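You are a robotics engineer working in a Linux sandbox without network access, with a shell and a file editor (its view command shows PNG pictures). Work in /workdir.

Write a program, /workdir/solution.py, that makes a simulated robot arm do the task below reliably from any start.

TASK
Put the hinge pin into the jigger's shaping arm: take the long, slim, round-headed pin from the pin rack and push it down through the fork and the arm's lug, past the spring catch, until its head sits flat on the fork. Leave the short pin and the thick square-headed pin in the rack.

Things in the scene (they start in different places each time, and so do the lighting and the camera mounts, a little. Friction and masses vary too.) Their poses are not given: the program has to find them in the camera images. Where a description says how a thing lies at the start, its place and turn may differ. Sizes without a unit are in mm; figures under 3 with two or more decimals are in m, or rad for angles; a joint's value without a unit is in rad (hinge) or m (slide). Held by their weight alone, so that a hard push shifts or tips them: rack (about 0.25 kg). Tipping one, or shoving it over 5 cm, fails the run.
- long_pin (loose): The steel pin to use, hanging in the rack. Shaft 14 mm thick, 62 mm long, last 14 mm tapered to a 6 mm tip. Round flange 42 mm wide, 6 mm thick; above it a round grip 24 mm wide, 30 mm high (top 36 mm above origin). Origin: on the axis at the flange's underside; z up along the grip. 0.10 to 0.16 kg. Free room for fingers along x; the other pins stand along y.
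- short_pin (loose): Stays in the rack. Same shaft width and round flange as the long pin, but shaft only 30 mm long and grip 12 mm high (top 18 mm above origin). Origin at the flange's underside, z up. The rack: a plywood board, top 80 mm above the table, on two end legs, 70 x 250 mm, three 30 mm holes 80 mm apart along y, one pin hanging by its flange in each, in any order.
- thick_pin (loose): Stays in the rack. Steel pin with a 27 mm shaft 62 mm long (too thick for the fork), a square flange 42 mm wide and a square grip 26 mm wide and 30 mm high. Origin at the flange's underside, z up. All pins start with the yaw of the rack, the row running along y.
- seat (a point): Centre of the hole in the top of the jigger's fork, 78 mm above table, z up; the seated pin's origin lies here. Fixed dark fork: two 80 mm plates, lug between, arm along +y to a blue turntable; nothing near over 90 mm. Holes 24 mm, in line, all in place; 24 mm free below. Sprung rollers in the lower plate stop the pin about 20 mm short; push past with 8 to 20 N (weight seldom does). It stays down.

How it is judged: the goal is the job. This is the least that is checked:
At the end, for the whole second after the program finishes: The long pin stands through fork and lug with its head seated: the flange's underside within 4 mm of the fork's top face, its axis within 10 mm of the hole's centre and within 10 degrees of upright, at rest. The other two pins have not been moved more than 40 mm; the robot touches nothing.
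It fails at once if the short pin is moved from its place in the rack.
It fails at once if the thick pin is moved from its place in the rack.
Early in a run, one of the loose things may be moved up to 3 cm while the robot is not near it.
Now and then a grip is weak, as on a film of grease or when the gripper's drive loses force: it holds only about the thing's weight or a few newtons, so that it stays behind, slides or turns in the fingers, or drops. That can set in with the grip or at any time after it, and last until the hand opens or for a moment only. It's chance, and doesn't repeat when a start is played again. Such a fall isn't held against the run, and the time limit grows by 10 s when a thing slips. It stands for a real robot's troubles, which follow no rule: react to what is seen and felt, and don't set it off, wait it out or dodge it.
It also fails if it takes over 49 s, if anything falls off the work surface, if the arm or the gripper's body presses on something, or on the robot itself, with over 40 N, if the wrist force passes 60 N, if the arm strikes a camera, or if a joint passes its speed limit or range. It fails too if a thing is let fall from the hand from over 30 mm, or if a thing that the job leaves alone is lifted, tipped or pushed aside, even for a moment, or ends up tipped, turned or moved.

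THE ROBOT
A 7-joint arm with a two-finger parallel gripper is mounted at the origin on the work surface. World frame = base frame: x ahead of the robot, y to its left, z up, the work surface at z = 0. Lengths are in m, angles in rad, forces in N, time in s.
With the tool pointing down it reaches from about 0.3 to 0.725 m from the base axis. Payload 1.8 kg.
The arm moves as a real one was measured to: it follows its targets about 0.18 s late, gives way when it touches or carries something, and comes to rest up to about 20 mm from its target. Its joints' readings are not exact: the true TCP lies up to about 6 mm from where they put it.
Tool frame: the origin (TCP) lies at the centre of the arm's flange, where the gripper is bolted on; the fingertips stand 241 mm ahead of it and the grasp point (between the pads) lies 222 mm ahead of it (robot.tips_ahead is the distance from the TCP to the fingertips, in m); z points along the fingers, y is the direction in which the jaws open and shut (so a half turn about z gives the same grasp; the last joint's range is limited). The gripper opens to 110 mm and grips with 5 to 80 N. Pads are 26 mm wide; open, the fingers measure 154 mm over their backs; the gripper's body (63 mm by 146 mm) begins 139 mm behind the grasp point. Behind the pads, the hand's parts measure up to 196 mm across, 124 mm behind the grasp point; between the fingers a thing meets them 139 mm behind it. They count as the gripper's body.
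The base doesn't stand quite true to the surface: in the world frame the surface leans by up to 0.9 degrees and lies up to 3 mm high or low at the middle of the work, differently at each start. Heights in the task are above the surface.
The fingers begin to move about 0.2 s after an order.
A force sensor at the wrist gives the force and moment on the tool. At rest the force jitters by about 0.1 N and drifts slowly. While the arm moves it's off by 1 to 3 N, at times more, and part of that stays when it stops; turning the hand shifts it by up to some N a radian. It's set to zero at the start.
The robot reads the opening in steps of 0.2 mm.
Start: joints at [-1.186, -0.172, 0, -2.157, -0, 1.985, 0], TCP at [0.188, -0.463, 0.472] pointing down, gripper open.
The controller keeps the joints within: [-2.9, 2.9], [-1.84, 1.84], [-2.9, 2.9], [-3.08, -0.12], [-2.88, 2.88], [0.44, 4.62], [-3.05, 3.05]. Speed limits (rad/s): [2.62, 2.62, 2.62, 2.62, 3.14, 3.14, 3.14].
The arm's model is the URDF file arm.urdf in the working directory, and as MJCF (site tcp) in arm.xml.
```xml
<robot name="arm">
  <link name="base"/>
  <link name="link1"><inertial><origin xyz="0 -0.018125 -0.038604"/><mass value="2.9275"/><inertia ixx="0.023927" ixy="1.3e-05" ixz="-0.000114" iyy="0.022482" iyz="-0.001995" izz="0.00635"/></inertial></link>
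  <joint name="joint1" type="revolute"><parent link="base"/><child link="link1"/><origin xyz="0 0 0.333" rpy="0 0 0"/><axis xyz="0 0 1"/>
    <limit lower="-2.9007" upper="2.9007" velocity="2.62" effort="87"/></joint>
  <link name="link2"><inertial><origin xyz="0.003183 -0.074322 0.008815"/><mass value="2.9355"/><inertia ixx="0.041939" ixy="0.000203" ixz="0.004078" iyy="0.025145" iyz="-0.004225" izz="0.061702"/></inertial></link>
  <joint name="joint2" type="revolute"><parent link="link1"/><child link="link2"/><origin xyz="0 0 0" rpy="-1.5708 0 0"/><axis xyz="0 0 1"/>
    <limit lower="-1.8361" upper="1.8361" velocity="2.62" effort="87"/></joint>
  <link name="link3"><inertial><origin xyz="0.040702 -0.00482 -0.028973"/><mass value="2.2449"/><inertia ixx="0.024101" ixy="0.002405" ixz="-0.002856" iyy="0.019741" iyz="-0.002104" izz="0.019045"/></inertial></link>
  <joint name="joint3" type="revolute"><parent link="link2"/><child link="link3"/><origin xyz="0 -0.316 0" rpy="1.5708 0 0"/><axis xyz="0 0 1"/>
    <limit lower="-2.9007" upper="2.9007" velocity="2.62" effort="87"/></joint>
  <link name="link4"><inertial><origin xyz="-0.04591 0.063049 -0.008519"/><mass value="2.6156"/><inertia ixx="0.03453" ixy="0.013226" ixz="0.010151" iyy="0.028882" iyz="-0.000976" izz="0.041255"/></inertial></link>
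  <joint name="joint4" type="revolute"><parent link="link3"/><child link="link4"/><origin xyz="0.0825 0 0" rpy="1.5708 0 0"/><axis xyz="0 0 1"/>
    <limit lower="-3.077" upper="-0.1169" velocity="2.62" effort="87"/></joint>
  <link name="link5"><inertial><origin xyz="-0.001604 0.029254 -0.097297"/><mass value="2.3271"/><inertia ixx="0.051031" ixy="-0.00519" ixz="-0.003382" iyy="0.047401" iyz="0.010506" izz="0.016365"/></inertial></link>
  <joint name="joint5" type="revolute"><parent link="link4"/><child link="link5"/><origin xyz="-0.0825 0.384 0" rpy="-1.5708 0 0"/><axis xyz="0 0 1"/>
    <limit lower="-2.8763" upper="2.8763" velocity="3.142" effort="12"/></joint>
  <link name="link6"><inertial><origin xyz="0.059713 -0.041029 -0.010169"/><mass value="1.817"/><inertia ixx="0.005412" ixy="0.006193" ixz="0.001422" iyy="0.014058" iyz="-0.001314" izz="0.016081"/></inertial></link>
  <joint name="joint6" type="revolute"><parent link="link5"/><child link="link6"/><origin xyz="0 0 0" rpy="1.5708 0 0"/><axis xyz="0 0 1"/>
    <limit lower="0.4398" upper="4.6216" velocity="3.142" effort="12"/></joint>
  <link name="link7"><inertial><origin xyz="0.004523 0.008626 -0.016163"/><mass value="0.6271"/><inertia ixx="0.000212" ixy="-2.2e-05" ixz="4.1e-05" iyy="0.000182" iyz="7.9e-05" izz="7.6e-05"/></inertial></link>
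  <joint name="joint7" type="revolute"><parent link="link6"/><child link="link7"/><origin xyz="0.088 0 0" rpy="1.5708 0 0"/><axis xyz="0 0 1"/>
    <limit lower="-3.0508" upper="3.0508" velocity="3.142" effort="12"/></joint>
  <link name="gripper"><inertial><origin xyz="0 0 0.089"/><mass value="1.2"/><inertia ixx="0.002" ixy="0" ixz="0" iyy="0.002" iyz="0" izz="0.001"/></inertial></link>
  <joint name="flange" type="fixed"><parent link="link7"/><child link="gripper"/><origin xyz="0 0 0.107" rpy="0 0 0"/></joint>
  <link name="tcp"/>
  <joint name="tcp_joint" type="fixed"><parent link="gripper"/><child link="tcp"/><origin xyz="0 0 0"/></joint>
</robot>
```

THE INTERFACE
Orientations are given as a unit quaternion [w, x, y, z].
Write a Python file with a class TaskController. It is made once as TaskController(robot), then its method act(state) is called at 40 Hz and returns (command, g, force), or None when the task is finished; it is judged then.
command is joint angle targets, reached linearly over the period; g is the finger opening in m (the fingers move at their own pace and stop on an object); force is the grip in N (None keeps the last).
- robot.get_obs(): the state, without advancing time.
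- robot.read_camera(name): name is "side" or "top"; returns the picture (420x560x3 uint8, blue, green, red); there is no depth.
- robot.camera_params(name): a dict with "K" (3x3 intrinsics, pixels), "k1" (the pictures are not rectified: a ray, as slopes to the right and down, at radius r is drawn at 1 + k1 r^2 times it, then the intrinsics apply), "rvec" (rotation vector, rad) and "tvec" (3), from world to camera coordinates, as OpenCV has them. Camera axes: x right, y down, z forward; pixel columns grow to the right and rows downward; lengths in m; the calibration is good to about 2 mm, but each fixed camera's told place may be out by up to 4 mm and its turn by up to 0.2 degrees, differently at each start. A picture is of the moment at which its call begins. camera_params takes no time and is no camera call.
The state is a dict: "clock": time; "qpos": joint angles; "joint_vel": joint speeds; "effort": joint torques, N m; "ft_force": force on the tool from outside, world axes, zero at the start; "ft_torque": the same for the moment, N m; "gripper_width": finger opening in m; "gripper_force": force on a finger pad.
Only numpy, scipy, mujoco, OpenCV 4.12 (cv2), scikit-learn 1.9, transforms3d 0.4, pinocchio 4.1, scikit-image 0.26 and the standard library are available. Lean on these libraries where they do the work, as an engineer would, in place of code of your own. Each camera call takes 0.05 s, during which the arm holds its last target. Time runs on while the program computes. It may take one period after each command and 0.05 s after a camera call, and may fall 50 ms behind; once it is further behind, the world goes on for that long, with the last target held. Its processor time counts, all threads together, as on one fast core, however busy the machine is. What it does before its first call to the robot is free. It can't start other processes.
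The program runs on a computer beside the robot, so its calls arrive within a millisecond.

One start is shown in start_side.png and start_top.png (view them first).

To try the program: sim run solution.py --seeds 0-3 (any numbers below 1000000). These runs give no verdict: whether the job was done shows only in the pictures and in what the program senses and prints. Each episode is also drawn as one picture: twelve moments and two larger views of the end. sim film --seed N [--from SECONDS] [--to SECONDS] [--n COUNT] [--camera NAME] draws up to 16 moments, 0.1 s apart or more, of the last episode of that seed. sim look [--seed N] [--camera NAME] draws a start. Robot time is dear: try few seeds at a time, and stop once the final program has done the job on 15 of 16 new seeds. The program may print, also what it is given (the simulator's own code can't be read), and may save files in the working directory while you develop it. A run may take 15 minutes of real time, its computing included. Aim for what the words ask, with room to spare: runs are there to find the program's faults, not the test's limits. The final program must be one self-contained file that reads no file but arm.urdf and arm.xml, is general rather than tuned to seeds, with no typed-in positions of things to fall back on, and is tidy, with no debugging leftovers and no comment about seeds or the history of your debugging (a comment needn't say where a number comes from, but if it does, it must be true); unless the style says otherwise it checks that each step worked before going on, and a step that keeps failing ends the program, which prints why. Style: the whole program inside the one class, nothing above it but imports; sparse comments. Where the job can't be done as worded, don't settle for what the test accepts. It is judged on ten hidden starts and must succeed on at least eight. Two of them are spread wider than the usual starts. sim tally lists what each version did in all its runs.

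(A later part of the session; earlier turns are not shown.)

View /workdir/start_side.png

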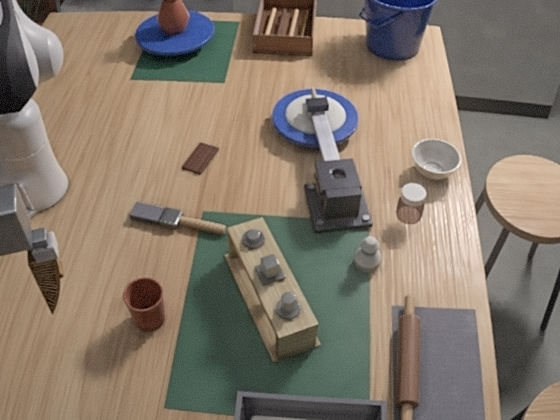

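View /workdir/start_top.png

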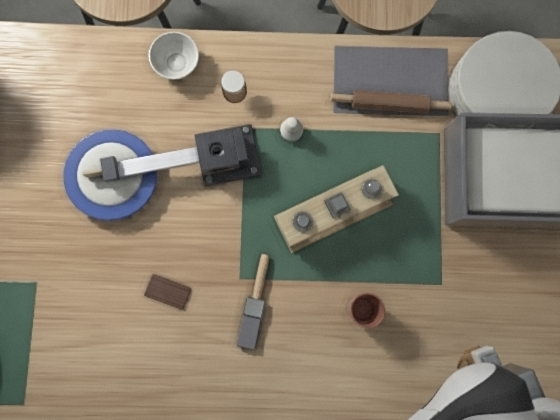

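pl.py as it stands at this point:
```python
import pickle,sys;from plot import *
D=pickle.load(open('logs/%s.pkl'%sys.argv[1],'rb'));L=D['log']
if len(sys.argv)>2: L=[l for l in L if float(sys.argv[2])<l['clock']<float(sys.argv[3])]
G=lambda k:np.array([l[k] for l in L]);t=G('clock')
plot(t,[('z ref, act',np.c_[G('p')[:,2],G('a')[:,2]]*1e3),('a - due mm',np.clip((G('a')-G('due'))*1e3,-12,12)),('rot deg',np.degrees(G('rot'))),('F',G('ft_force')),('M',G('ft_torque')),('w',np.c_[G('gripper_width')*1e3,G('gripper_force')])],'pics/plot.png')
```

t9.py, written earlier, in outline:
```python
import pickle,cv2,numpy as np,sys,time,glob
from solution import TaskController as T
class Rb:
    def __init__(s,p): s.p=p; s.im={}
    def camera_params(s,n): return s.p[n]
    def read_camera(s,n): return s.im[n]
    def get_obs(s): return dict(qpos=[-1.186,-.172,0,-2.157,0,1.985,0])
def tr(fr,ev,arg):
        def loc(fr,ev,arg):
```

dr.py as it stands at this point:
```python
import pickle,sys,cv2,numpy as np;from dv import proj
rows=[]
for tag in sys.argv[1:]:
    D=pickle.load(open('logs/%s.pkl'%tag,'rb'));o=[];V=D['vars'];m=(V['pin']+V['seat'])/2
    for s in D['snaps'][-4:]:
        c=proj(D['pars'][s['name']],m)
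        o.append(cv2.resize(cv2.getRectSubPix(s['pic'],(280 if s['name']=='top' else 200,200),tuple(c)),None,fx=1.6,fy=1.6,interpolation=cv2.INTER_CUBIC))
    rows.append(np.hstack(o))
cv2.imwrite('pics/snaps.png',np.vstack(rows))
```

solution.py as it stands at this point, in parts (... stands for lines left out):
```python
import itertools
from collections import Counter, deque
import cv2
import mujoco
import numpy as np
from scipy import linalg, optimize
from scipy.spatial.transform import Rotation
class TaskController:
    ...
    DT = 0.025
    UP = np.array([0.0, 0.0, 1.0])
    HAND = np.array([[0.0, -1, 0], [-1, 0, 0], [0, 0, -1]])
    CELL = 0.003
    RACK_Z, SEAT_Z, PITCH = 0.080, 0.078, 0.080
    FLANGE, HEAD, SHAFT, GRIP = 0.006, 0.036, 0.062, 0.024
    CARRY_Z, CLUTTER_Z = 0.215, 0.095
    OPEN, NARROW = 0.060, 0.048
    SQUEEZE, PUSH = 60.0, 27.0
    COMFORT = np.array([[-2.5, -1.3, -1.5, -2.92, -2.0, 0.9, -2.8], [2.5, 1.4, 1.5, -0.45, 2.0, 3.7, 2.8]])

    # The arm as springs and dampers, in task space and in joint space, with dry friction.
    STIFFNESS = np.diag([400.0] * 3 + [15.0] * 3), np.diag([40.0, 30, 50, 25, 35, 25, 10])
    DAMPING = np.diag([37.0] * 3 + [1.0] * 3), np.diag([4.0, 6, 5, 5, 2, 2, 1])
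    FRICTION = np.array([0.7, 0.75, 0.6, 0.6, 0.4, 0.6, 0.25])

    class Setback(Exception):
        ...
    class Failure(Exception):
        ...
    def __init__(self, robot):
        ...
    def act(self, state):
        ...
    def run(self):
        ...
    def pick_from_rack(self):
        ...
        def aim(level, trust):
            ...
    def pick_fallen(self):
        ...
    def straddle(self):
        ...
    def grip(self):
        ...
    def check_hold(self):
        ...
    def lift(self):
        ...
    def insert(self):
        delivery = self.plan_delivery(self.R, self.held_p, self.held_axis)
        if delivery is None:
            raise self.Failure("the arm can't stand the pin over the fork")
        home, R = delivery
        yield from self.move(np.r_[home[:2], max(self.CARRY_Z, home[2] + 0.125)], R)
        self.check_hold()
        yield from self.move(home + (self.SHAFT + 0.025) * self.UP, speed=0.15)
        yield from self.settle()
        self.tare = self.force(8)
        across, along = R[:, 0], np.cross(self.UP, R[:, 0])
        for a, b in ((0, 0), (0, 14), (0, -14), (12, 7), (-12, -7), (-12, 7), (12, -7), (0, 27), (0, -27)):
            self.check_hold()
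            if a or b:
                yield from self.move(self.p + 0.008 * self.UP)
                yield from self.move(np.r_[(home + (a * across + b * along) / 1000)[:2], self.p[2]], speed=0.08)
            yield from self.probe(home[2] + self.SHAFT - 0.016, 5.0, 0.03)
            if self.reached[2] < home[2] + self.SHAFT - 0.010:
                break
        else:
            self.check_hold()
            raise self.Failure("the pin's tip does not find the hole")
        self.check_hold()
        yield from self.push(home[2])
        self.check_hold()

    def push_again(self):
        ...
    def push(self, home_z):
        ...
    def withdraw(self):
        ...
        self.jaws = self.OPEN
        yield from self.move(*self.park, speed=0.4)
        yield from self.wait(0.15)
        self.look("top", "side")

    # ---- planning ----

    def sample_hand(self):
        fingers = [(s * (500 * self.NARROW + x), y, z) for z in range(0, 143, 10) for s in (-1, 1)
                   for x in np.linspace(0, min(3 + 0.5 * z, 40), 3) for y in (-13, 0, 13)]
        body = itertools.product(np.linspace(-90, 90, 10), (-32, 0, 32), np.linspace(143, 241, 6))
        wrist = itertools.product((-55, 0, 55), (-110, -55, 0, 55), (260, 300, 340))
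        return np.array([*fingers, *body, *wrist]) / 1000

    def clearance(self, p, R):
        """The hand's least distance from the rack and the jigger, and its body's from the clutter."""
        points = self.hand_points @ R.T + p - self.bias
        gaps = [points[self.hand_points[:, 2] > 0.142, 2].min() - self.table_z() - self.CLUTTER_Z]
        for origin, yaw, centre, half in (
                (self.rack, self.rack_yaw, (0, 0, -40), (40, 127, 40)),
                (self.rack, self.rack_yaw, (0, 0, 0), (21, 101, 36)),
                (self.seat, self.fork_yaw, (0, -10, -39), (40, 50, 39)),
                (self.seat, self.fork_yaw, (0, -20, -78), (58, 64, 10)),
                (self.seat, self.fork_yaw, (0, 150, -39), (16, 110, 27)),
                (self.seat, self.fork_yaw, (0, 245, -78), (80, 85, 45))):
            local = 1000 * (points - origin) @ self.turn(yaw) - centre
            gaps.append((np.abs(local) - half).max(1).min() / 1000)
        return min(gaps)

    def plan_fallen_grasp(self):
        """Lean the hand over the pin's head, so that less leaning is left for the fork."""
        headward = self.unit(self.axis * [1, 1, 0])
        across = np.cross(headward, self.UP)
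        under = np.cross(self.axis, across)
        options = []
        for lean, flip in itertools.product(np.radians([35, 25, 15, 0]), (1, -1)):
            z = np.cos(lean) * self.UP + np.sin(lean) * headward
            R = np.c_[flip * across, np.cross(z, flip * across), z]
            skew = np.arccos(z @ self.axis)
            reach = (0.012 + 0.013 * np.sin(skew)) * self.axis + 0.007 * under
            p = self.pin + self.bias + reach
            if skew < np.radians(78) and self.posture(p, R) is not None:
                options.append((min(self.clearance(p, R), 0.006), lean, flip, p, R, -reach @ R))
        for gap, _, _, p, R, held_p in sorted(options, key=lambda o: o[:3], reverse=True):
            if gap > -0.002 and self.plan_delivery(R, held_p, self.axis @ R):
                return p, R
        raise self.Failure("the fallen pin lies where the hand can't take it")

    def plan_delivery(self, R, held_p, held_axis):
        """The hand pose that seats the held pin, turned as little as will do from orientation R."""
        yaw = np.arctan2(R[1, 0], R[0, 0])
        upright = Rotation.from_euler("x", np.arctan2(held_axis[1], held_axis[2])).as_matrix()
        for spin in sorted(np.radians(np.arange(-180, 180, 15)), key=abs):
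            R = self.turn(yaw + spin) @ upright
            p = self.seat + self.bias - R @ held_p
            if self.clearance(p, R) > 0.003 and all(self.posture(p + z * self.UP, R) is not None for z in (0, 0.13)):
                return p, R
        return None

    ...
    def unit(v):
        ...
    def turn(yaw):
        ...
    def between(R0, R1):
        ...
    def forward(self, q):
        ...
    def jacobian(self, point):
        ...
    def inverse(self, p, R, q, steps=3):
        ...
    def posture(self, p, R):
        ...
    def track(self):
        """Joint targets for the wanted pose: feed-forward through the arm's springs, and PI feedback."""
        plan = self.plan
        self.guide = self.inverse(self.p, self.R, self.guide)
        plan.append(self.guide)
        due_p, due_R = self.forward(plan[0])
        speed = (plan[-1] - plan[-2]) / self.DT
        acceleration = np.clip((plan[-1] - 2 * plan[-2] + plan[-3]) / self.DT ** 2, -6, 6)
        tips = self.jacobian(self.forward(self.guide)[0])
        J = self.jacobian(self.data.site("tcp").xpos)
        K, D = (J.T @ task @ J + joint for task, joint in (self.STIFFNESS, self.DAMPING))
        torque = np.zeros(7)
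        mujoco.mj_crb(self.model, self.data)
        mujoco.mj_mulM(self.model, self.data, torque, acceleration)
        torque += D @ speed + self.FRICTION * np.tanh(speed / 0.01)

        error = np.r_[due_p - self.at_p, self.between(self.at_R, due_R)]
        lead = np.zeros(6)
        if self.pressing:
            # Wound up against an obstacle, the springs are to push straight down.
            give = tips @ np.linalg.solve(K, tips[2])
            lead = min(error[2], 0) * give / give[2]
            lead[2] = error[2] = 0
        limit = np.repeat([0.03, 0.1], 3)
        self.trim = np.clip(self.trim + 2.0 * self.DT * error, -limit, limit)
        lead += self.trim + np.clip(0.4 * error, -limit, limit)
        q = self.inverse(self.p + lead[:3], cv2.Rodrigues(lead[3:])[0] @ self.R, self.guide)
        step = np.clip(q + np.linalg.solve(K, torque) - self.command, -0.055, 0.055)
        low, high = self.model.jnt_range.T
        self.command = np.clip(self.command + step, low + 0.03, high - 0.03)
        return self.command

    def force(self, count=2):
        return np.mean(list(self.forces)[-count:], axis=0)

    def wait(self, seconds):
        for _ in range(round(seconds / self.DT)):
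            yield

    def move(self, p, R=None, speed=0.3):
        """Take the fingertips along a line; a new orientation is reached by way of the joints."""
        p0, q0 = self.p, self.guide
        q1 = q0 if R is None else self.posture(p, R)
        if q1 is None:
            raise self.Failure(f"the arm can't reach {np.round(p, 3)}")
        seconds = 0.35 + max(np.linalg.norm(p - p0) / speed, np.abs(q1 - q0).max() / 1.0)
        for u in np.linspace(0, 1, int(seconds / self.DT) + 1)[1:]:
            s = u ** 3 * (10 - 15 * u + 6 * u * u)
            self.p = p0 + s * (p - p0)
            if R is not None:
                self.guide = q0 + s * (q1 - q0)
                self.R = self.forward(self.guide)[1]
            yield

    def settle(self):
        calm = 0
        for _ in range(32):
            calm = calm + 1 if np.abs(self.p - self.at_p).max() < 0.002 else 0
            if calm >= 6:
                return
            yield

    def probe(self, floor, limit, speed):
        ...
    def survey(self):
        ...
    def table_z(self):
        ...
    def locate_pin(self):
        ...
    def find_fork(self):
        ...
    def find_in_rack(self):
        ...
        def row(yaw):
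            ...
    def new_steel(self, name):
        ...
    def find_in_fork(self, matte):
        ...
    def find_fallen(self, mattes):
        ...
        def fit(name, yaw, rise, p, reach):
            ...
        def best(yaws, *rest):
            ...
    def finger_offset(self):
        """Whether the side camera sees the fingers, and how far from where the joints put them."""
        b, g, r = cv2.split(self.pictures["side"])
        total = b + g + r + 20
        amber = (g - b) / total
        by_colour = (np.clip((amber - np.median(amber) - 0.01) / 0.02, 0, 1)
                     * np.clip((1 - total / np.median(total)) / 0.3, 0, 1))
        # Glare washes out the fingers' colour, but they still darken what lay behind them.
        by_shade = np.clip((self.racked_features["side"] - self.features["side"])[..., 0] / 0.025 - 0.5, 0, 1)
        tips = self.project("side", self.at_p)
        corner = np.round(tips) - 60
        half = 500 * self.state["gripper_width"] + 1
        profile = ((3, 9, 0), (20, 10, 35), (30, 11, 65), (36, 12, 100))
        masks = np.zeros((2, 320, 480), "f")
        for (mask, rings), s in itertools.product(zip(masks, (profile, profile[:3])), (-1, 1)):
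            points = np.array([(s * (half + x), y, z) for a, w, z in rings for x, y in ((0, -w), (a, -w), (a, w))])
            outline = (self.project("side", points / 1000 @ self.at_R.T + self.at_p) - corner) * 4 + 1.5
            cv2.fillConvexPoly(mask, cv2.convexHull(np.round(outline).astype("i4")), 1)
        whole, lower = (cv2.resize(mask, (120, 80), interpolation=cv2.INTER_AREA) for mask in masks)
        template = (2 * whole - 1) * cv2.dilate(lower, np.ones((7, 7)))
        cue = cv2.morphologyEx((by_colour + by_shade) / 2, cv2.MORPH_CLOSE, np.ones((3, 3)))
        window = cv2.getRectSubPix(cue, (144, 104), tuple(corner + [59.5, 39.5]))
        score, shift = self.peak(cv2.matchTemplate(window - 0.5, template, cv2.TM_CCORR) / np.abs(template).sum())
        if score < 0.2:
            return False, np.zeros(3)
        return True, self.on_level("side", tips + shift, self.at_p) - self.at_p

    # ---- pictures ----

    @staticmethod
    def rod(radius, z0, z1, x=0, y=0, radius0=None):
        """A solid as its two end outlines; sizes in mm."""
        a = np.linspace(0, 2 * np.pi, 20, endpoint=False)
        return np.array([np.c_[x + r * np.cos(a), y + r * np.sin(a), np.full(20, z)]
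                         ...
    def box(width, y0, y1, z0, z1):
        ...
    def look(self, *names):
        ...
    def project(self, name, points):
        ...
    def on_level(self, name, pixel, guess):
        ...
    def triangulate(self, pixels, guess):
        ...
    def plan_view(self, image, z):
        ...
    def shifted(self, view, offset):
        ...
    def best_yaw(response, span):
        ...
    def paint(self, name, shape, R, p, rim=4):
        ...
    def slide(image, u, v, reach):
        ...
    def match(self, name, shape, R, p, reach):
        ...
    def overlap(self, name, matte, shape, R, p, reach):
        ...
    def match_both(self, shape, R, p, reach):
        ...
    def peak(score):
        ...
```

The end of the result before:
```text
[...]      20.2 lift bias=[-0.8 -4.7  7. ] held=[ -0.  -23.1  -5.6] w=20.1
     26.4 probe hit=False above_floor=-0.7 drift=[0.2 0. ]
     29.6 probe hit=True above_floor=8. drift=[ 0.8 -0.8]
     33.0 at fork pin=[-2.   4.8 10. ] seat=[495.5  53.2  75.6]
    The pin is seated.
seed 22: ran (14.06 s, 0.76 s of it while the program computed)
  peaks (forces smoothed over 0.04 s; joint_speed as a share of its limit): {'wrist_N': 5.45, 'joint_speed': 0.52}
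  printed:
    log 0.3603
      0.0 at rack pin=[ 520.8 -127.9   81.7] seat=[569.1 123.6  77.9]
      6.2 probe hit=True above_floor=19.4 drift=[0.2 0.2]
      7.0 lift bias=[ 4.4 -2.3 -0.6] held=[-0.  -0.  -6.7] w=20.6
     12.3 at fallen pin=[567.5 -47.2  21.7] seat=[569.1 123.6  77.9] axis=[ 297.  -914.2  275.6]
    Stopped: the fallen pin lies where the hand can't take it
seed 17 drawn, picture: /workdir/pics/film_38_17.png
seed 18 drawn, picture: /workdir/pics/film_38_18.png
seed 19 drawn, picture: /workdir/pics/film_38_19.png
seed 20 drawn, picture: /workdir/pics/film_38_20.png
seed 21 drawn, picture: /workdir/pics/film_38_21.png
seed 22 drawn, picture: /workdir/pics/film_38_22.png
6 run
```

```bash
cd /workdir; python3 pl.py 0.3513; sim film --seed 18 --from 16 --to 29 --n 16; python3 -c "
import pickle,numpy as np
np.set_printoptions(precision=2,suppress=True,linewidth=200)
L=pickle.load(open('logs/0.3513.pkl','rb'))['log'];lim=np.array([2.62]*4+[3.14]*3)
for l in L:
    if (abs(l['joint_vel'])/lim).max()>.7: print(round(l['clock'],2),l['qpos'],l['joint_vel'])
"; OMP_NUM_THREADS=1 python3 t9.py 0.3603
```

View /workdir/pics/plot.png

View /workdir/pics/fing.png

View /workdir/pics/film_38_22.png

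```text
picture: /workdir/pics/part_0_18.png
21.43 [ 0.09  1.15 -0.06 -0.63 -0.17  0.91  1.5 ] [ 1.69  1.64 -0.36  2.44 -1.61  0.64  0.64]
21.45 [ 0.14  1.19 -0.07 -0.57 -0.22  0.93  1.52] [ 1.69  1.54 -0.43  2.61 -1.69  0.98  0.57]
21.48 [ 0.18  1.22 -0.08 -0.5  -0.26  0.96  1.53] [ 1.68  1.37 -0.46  2.58 -1.74  1.23  0.47]
21.5 [ 0.22  1.25 -0.09 -0.44 -0.3   0.99  1.54] [ 1.65  1.   -0.45  2.1  -1.76  1.36  0.39]
0.3603 rack [ 0.5208 -0.1279  0.0817] [0.5691 0.1236 0.0779] fork 1.36 rack 0.064 [1.5442 1.7351 1.3309]
    fallen 0.29s rack 0.037 [0.4985 0.5455 0.4278] [ 0.5675 -0.0472  0.0217]
    infork 0.02
     score 0.72 [[1.29, 1.29, 1.31, 1.35, 1.41, 1.39], [0.87, 0.83, 0.81, 0.81, 0.83, 0.77]] [ 0.297  -0.9142  0.2756]
    the fallen pin lies where the hand can't take it
```

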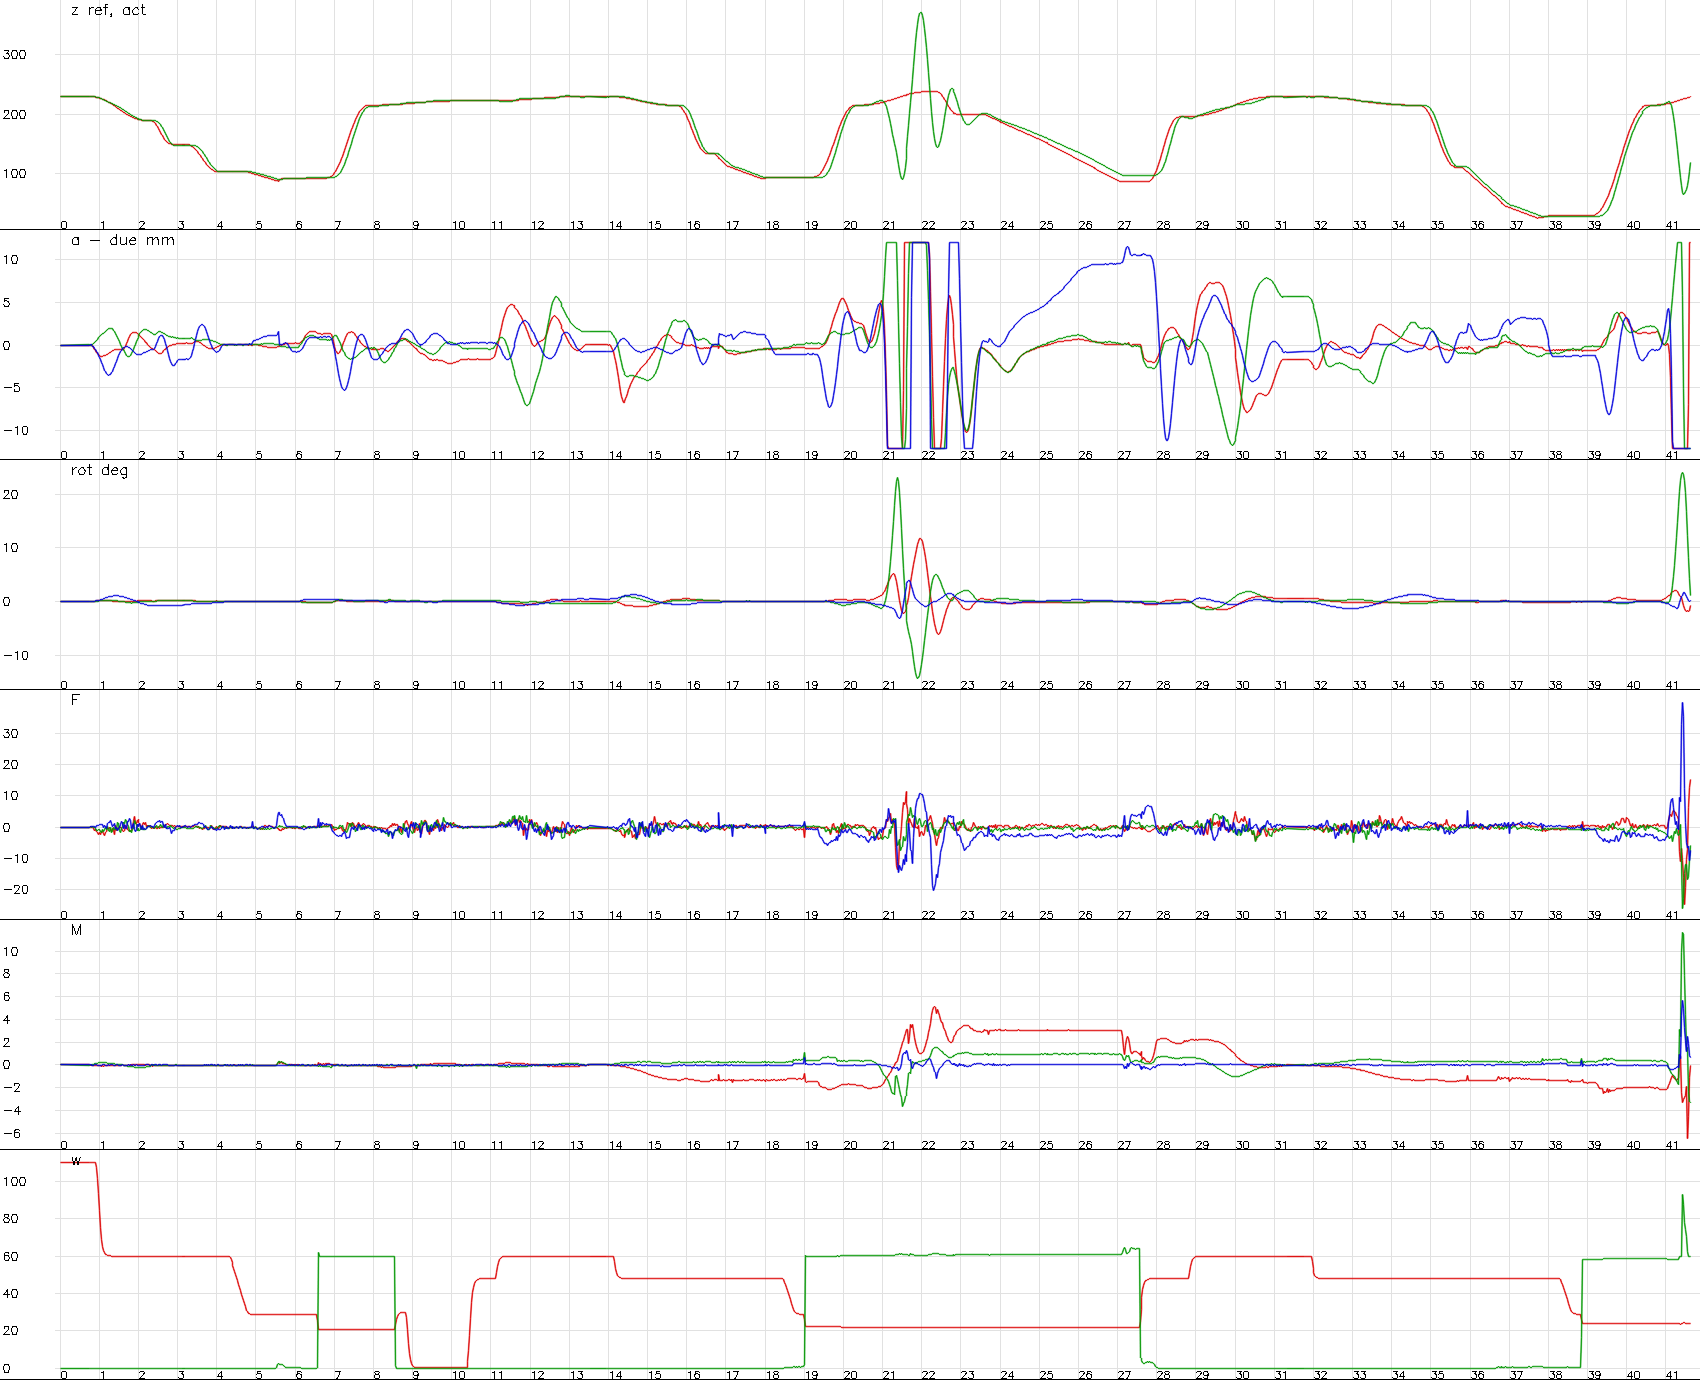

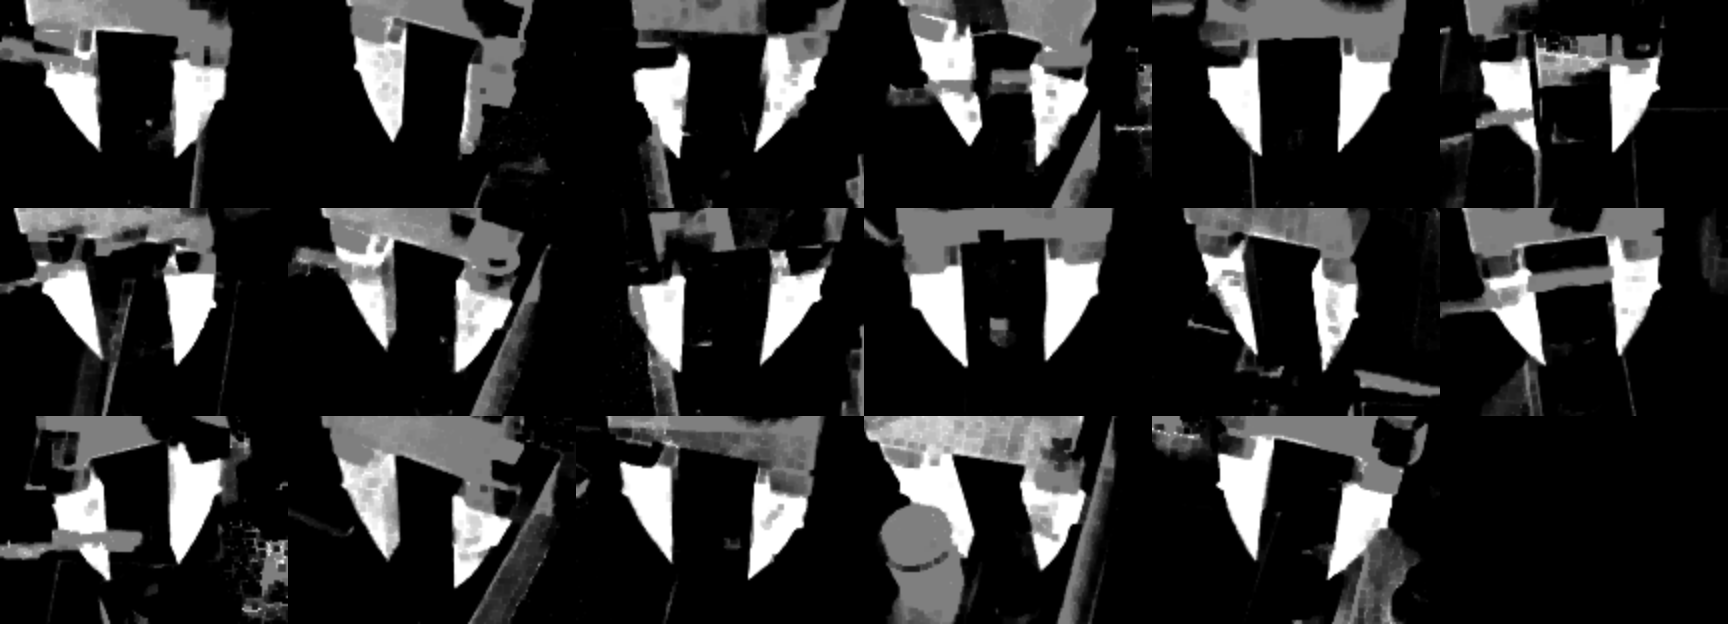

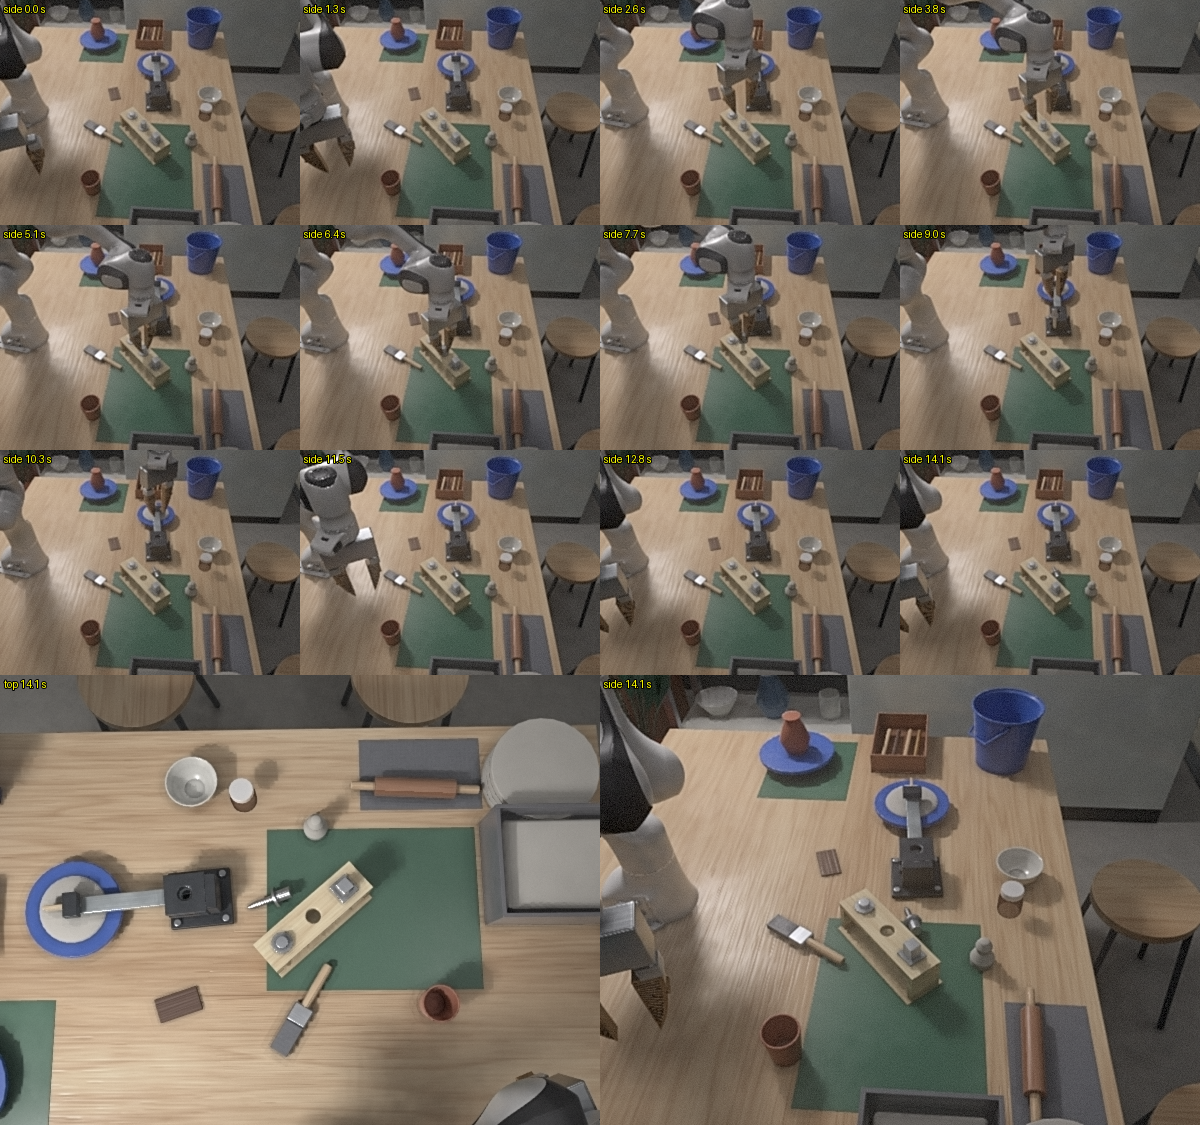

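```bash
cd /workdir; python3 - <<'E'
s=open('solution.py').read()
def cut(a,b,new):
    global s
    i=s.index(a);j=s.index(b,i) if b else len(s);s=s[:i]+new+s[j:]
def rep(a,b):
    global s
    assert a in s,a
    s=s.replace(a,b)
cut("        cue = cv2.morphologyEx((by_colour","    # ---- pictures",'''        for cue, needed in ((by_colour, 0.28), ((by_colour + by_shade) / 2, 0.2)):
            cue = cv2.morphologyEx(cue, cv2.MORPH_CLOSE, np.ones((3, 3)))
            window = cv2.getRectSubPix(cue, (144, 104), tuple(corner + [59.5, 39.5]))
            score, shift = self.peak(cv2.matchTemplate(window - 0.5, template, cv2.TM_CCORR) / np.abs(template).sum())
            if score > needed:
                return True, self.on_level("side", tips + shift, self.at_p) - self.at_p
        return False, np.zeros(3)

''')
rep("[2.5, 1.4, 1.5, -0.45,","[2.5, 1.4, 1.5, -0.8,")
rep("-0.055, 0.055)","-0.045, 0.045)")
cut("    def move(","    def settle",'''    def move(self, p, R=None, speed=0.3):
        """Take the fingertips along a line or, given an orientation, the joints, keeping the line's height."""
        p0, q0 = self.p, self.guide
        q1 = q0 if R is None else self.posture(p, R)
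        if q1 is None:
            raise self.Failure(f"the arm can't reach {np.round(p, 3)}")
        seconds = 0.35 + max(np.linalg.norm(p - p0) / speed, np.abs(q1 - q0).max() / 0.8)
        for u in np.linspace(0, 1, int(seconds / self.DT) + 1)[1:]:
            s = u ** 3 * (10 - 15 * u + 6 * u * u)
            self.p = p0 + s * (p - p0)
            if R is not None:
                self.guide = q0 + s * (q1 - q0)
                swung, self.R = self.forward(self.guide)
                self.p[:2] = swung[:2]
            yield

''')
cut("    def plan_fallen_grasp","    def plan_delivery",'''    def plan_fallen_grasp(self):
        """Lean the hand over the pin's head, so that less leaning is left for the fork; roll it
        about the pin if that keeps it off a neighbour."""
        across = self.unit(np.cross(self.axis, self.UP))
        lying = np.c_[across, np.cross(self.axis, across), self.axis]
        options = []
        for lean, roll, flip in itertools.product((35, 25, 15, 0), (0, 15, -15, 30, -30), (0, 180)):
            skew = np.arccos(self.axis[2]) - np.radians(lean)
            frame = lying @ self.turn(np.radians(roll))
            R = frame @ Rotation.from_euler("x", skew).as_matrix() @ self.turn(np.radians(flip))
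            reach = frame @ [0, 0.007, 0.012 + 0.013 * np.sin(skew)]
            p = self.pin + self.bias + reach
            if skew < np.radians(78) and self.posture(p, R) is not None:
                options.append((min(self.clearance(p, R), 0.005), -abs(roll), lean, p, R, -reach @ R))
        for gap, _, _, p, R, held_p in sorted(options, key=lambda o: o[:3], reverse=True):
            if gap > -0.002 and self.plan_delivery(R, held_p, self.axis @ R):
                return p, R
        raise self.Failure("the fallen pin lies where the hand can't take it")

''')
rep('''        gaps = [points[self.hand_points[:, 2] > 0.142, 2].min() - self.table_z() - self.CLUTTER_Z]''','''        heights = points[:, 2] - self.table_z()
        gaps = [heights.min() + 0.005, heights[self.hand_points[:, 2] > 0.142].min() - self.CLUTTER_Z]''')
rep("The hand's least distance from the rack and the jigger, and its body's from the clutter.","The hand's least distance from table, rack and jigger, and its body's from the clutter.")
open('solution.py','w').write(s)
E
OMP_NUM_THREADS=1 python3 t9.py 0.3573 0.3984 0.3855 0.3689 0.3603 | grep -v "infork\|score\| rack \["
cat > t12.py <<'E'
from t9 import *
from scipy.spatial.transform import Rotation as Ro
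rng=np.random.default_rng(0);D=pickle.load(open('logs/0.3603.pkl','rb'))
def go(c,g,st):
    for _ in g:
        q0=c.plan[-1];c.guide=c.inverse(c.p,c.R,c.guide);c.plan.append(c.guide)
        st['v']=max(st['v'],abs(c.guide-q0).max()/.025);st['q4']=max(st['q4'],c.guide[3]);st['t']+=.025
        st['e']=max(st['e'],np.linalg.norm(c.forward(c.guide)[0]-c.p))
        if c.p[2]>.2: st['low']=min(st['low'],(c.hand_points@c.R.T+c.p)[:,2].min());st['r']=min(st['r'],np.linalg.norm(c.p[:2]))
ok=0;res=[];N=150
for k in range(N):
    c=T(Rb(D['pars']));c.seat=np.array([rng.uniform(.42,.69),rng.uniform(0,.22),.078]);c.fork_yaw=rng.uniform(-.5,.5)
    c.rack=np.array([rng.uniform(.38,.66),c.seat[1]-rng.uniform(.25,.42),.08]);c.rack_yaw=rng.uniform(-.8,.8)
    st=dict(v=0,q4=-9,t=0,e=0,low=9,r=9)
    try:
        if k%3==0:
            pin=c.rack+.08*rng.integers(-1,2)*c.turn(c.rack_yaw)[:,1]
            go(c,c.move(pin+[0,0,.11],c.turn(c.rack_yaw)),st);go(c,c.move(pin+[0,0,.006]),st);hp,ha=np.array([0,0,-.007]),c.UP
        else:
            c.pin=c.rack+(c.seat-c.rack)*rng.uniform(.2,1)+rng.normal(0,.08,3);c.pin[2]=.021
            c.axis=Ro.from_euler('yz',[90-rng.choice([16,16,-17]),rng.uniform(0,360)],degrees=True).as_matrix()[:,2]
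            p,R=c.plan_fallen_grasp();go(c,c.move(np.r_[p[:2],c.CARRY_Z],R),st);go(c,c.move(p,speed=.15),st);hp,ha=(c.pin-p)@R,c.axis@R
        go(c,c.move(np.r_[c.p[:2],c.CARRY_Z],speed=.15),st)
        h,R=c.plan_delivery(c.R,hp,ha);assert abs(R@ha-c.UP).max()<1e-6
        go(c,c.move(np.r_[h[:2],max(c.CARRY_Z,h[2]+.125)],R),st);go(c,c.move(h,speed=.15),st);go(c,c.move(np.r_[h[:2],.195],speed=.2),st);go(c,c.move(*c.park,speed=.4),st)
        res.append([k%3>0]+list(st.values()))
    except c.Failure as e:
        if 'lies' not in str(e): print(k,k%3,e)
res=np.array(res,float)
for m in (0,1):
    r=res[res[:,0]==m];print(m,len(r),list(st),'max',r.max(0)[1:],'min',r.min(0)[1:],np.sort(r[:,1])[-6:])
E
OMP_NUM_THREADS=1 python3 t12.py
```

View /workdir/pics/part_0_18.png

```text
    fallen 0.27s rack 0.039 [0.4291 1.9086 0.4664] [0.4724 0.0193 0.02  ]
    the fallen pin lies where the hand can't take it
    fallen 0.28s rack 0.032 [0.6211 0.8334 0.8547] [ 0.513  -0.0129  0.0223]
    grasp [0.5145 0.0083 0.0212] lean 35.0 gap 0.0108 [ 0.27  0.37  0.06 -2.11 -0.68  2.1   2.44] 0.04s
    deliver [-0.0439 -0.6278  0.7771] [ 0.12  0.06 -0.17 -2.38  0.91  2.2   0.93]
    fallen 0.27s rack 0.027 [0.4169 0.38   0.4603] [ 0.6251 -0.0008  0.0188]
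    the fallen pin lies where the hand can't take it
    fallen 0.27s rack 0.024 [0.4819 0.4426 0.5733] [0.6525 0.2793 0.0224]
    grasp [0.6468 0.2572 0.0255] lean 20.0 gap 0.005 [ 0.22  0.71  0.02 -1.48  0.37  2.08 -1.22] 0.04s
    deliver [0.0195 0.7658 0.6428] [ 0.54  0.77  0.03 -1.35 -0.71  1.54 -0.78]
    fallen 0.27s rack 0.037 [0.4985 0.5455 0.4278] [ 0.5675 -0.0472  0.0217]
    grasp [ 0.572  -0.0723  0.0226] lean 29.0 gap 0.0078 [-0.05  0.81  0.01 -1.3  -0.14  1.62  1.4 ] 0.05s
    deliver [-0.1497  0.9495  0.2756] [ 0.7   0.87  0.04 -1.46 -0.98  1.37  2.49]
9 0 the arm can't reach [ 0.697 -0.342  0.19 ]
17 2 the arm can't reach [0.754 0.101 0.215]
51 0 the arm can't reach [ 0.645 -0.452  0.19 ]
59 2 the arm can't reach [0.707 0.121 0.215]
65 2 the arm can't reach [0.681 0.102 0.215]
103 1 the arm can't reach [ 0.648 -0.217  0.215]
0 48 ['v', 'q4', 't', 'e', 'low', 'r'] max [ 1.3638 -1.0218 11.975   0.      0.2005  0.4999] min [ 1.0943 -2.157   8.625   0.      0.2     0.3769] [1.3434 1.3451 1.3459 1.3534 1.3624 1.3638]
1 52 ['v', 'q4', 't', 'e', 'low', 'r'] max [ 3.4444 -0.8308 15.075   0.      0.1924  0.4999] min [ 1.2699 -2.157  11.05    0.      0.1802  0.3201] [2.0326 2.3734 2.4414 2.7062 3.392  3.4444]
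```

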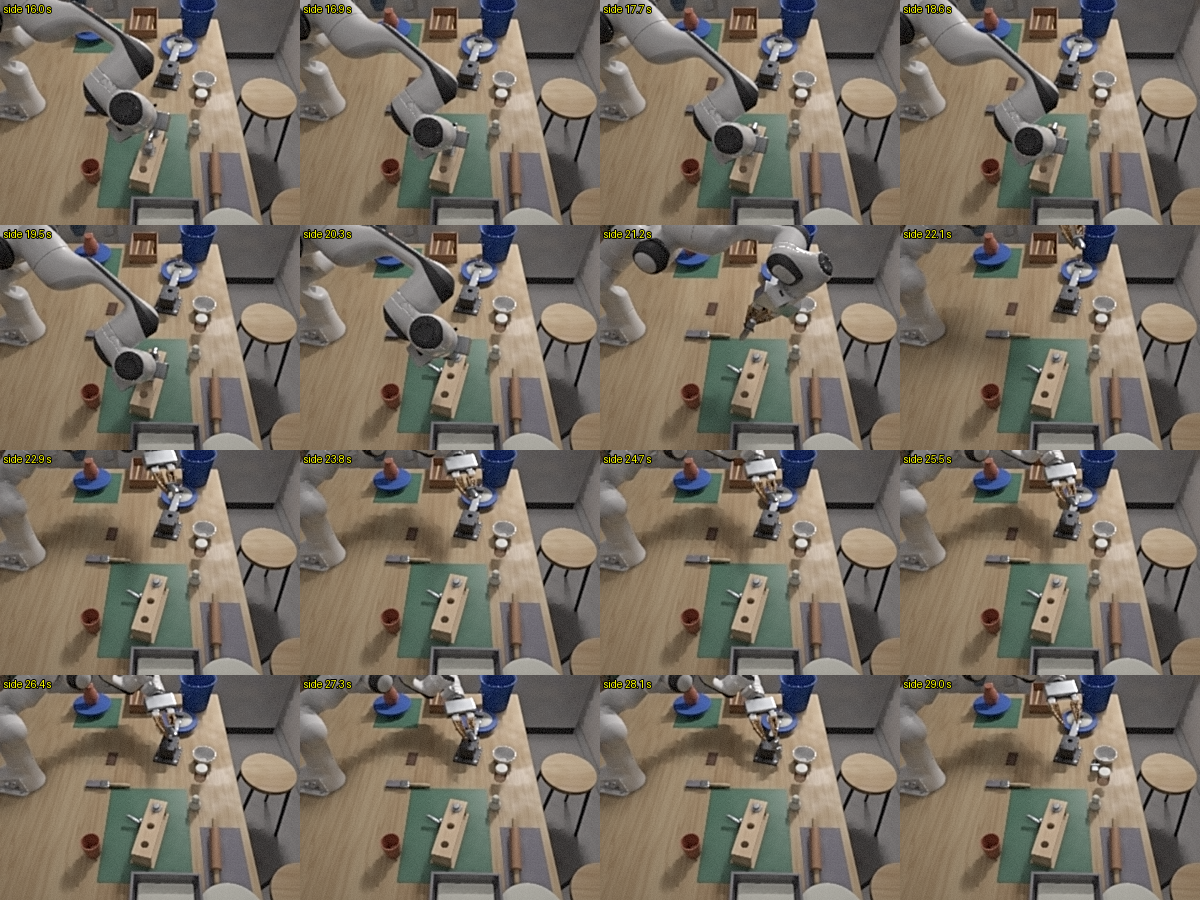

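```bash
cd /workdir; python3 - <<'E'
s=open('solution.py').read()
def cut(a,b,new):
    global s
    i=s.index(a);j=s.index(b,i) if b else len(s);s=s[:i]+new+s[j:]
def rep(a,b):
    global s
    assert a in s,a
    s=s.replace(a,b)
cut("    def sample_hand","        body =",'''    def sample_hand(self):
        """Points that fill the hand, the room between its jaws included."""
        fingers = [(x * (500 * self.NARROW + min(3 + 0.5 * z, 40)), y, z)
                   for x in np.linspace(-1, 1, 7) for y in (-13, 0, 13) for z in range(0, 143, 10)]
''')
rep("if skew < np.radians(78) and self.posture(p, R) is not None:","if skew < np.radians(78) and self.reachable(R, p, np.r_[p[:2], self.CARRY_Z]):")
rep("all(self.posture(p + z * self.UP, R) is not None for z in (0, 0.13))","self.reachable(R, p, self.above_fork(p))")
rep("np.r_[home[:2], max(self.CARRY_Z, home[2] + 0.125)], R","self.above_fork(home), R")
rep("    def plan_fallen_grasp",'''    def reachable(self, R, *places):
        return all(self.posture(p, R) is not None for p in places)

    def above_fork(self, home):
        return np.r_[home[:2], max(self.CARRY_Z, home[2] + 0.125)]

    def plan_fallen_grasp''')
open('solution.py','w').write(s)
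s=s.replace("self.p[:2] = swung[:2]","self.p = swung")
open('try.py','w').write(s)
t=open('t12.py').read()
t=t.replace("if c.p[2]>.2:","if g.gi_frame.f_locals['R'] is not None:").replace("N=150","N=240").replace("np.sort(r[:,1])[-6:]","np.sort(r[:,1])[-6:],np.sort(r[:,5])[:8]").replace("rng=np","import importlib;T=importlib.import_module(sys.argv[1]).TaskController\nrng=np",1)
open('t12.py','w').write(t)
E
export OMP_NUM_THREADS=1; python3 t12.py solution & python3 t12.py try > try.txt; wait; echo; cat try.txt; python3 - <<'E'
from t9 import *
D=pickle.load(open('logs/0.3513.pkl','rb'));rb=Rb(D['pars']);c=T(rb)
rb.im={s['name']:s['pic'] for s in D['snaps'][:2]};c.survey();c.locate_pin()
rb.im={s['name']:s['pic'] for s in D['snaps'] if s['t']<14};c.look('top','side');print(c.locate_pin());cv2.imwrite('pics/snaps.png',draw(c))
try: print(c.plan_fallen_grasp())
except c.Failure as e: print(e)
E
```

View /workdir/pics/snaps.png

```text
9 0 the arm can't reach [ 0.697 -0.342  0.19 ]
51 0 the arm can't reach [ 0.645 -0.452  0.19 ]
0 78 ['v', 'q4', 't', 'e', 'low', 'r'] max [ 1.3638 -1.0218 12.025   0.      0.19    0.4999] min [ 1.0943 -2.157   8.5     0.      0.19    0.3769] [1.3534 1.3549 1.3566 1.3591 1.3624 1.3638] [0.19 0.19 0.19 0.19 0.19 0.19 0.19 0.19]
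1 91 ['v', 'q4', 't', 'e', 'low', 'r'] max [ 3.928  -0.8308 15.075   0.      0.1868  0.4999] min [ 1.1906 -2.157  10.6     0.      0.1802  0.3201] [2.3734 2.4414 2.7062 3.392  3.4444 3.928 ] [0.1802 0.1802 0.1803 0.1803 0.1804 0.1804 0.1805 0.1807]

9 0 the arm can't reach [ 0.697 -0.342  0.19 ]
51 0 the arm can't reach [ 0.645 -0.452  0.19 ]
0 78 ['v', 'q4', 't', 'e', 'low', 'r'] max [ 1.3638 -1.0218 12.      0.      0.19    0.4999] min [ 1.0943 -2.157   8.475   0.      0.19    0.3769] [1.3534 1.3549 1.3566 1.3591 1.3624 1.3638] [0.19 0.19 0.19 0.19 0.19 0.19 0.19 0.19]
1 91 ['v', 'q4', 't', 'e', 'low', 'r'] max [ 3.928  -0.8308 15.075   0.      0.1868  0.4999] min [ 1.209  -2.157  10.6     0.      0.0867  0.3201] [2.3734 2.4414 2.7062 3.392  3.4444 3.928 ] [0.0867 0.087  0.0938 0.1024 0.1039 0.1044 0.1132 0.1151]
fallen
the fallen pin lies where the hand can't take it
```

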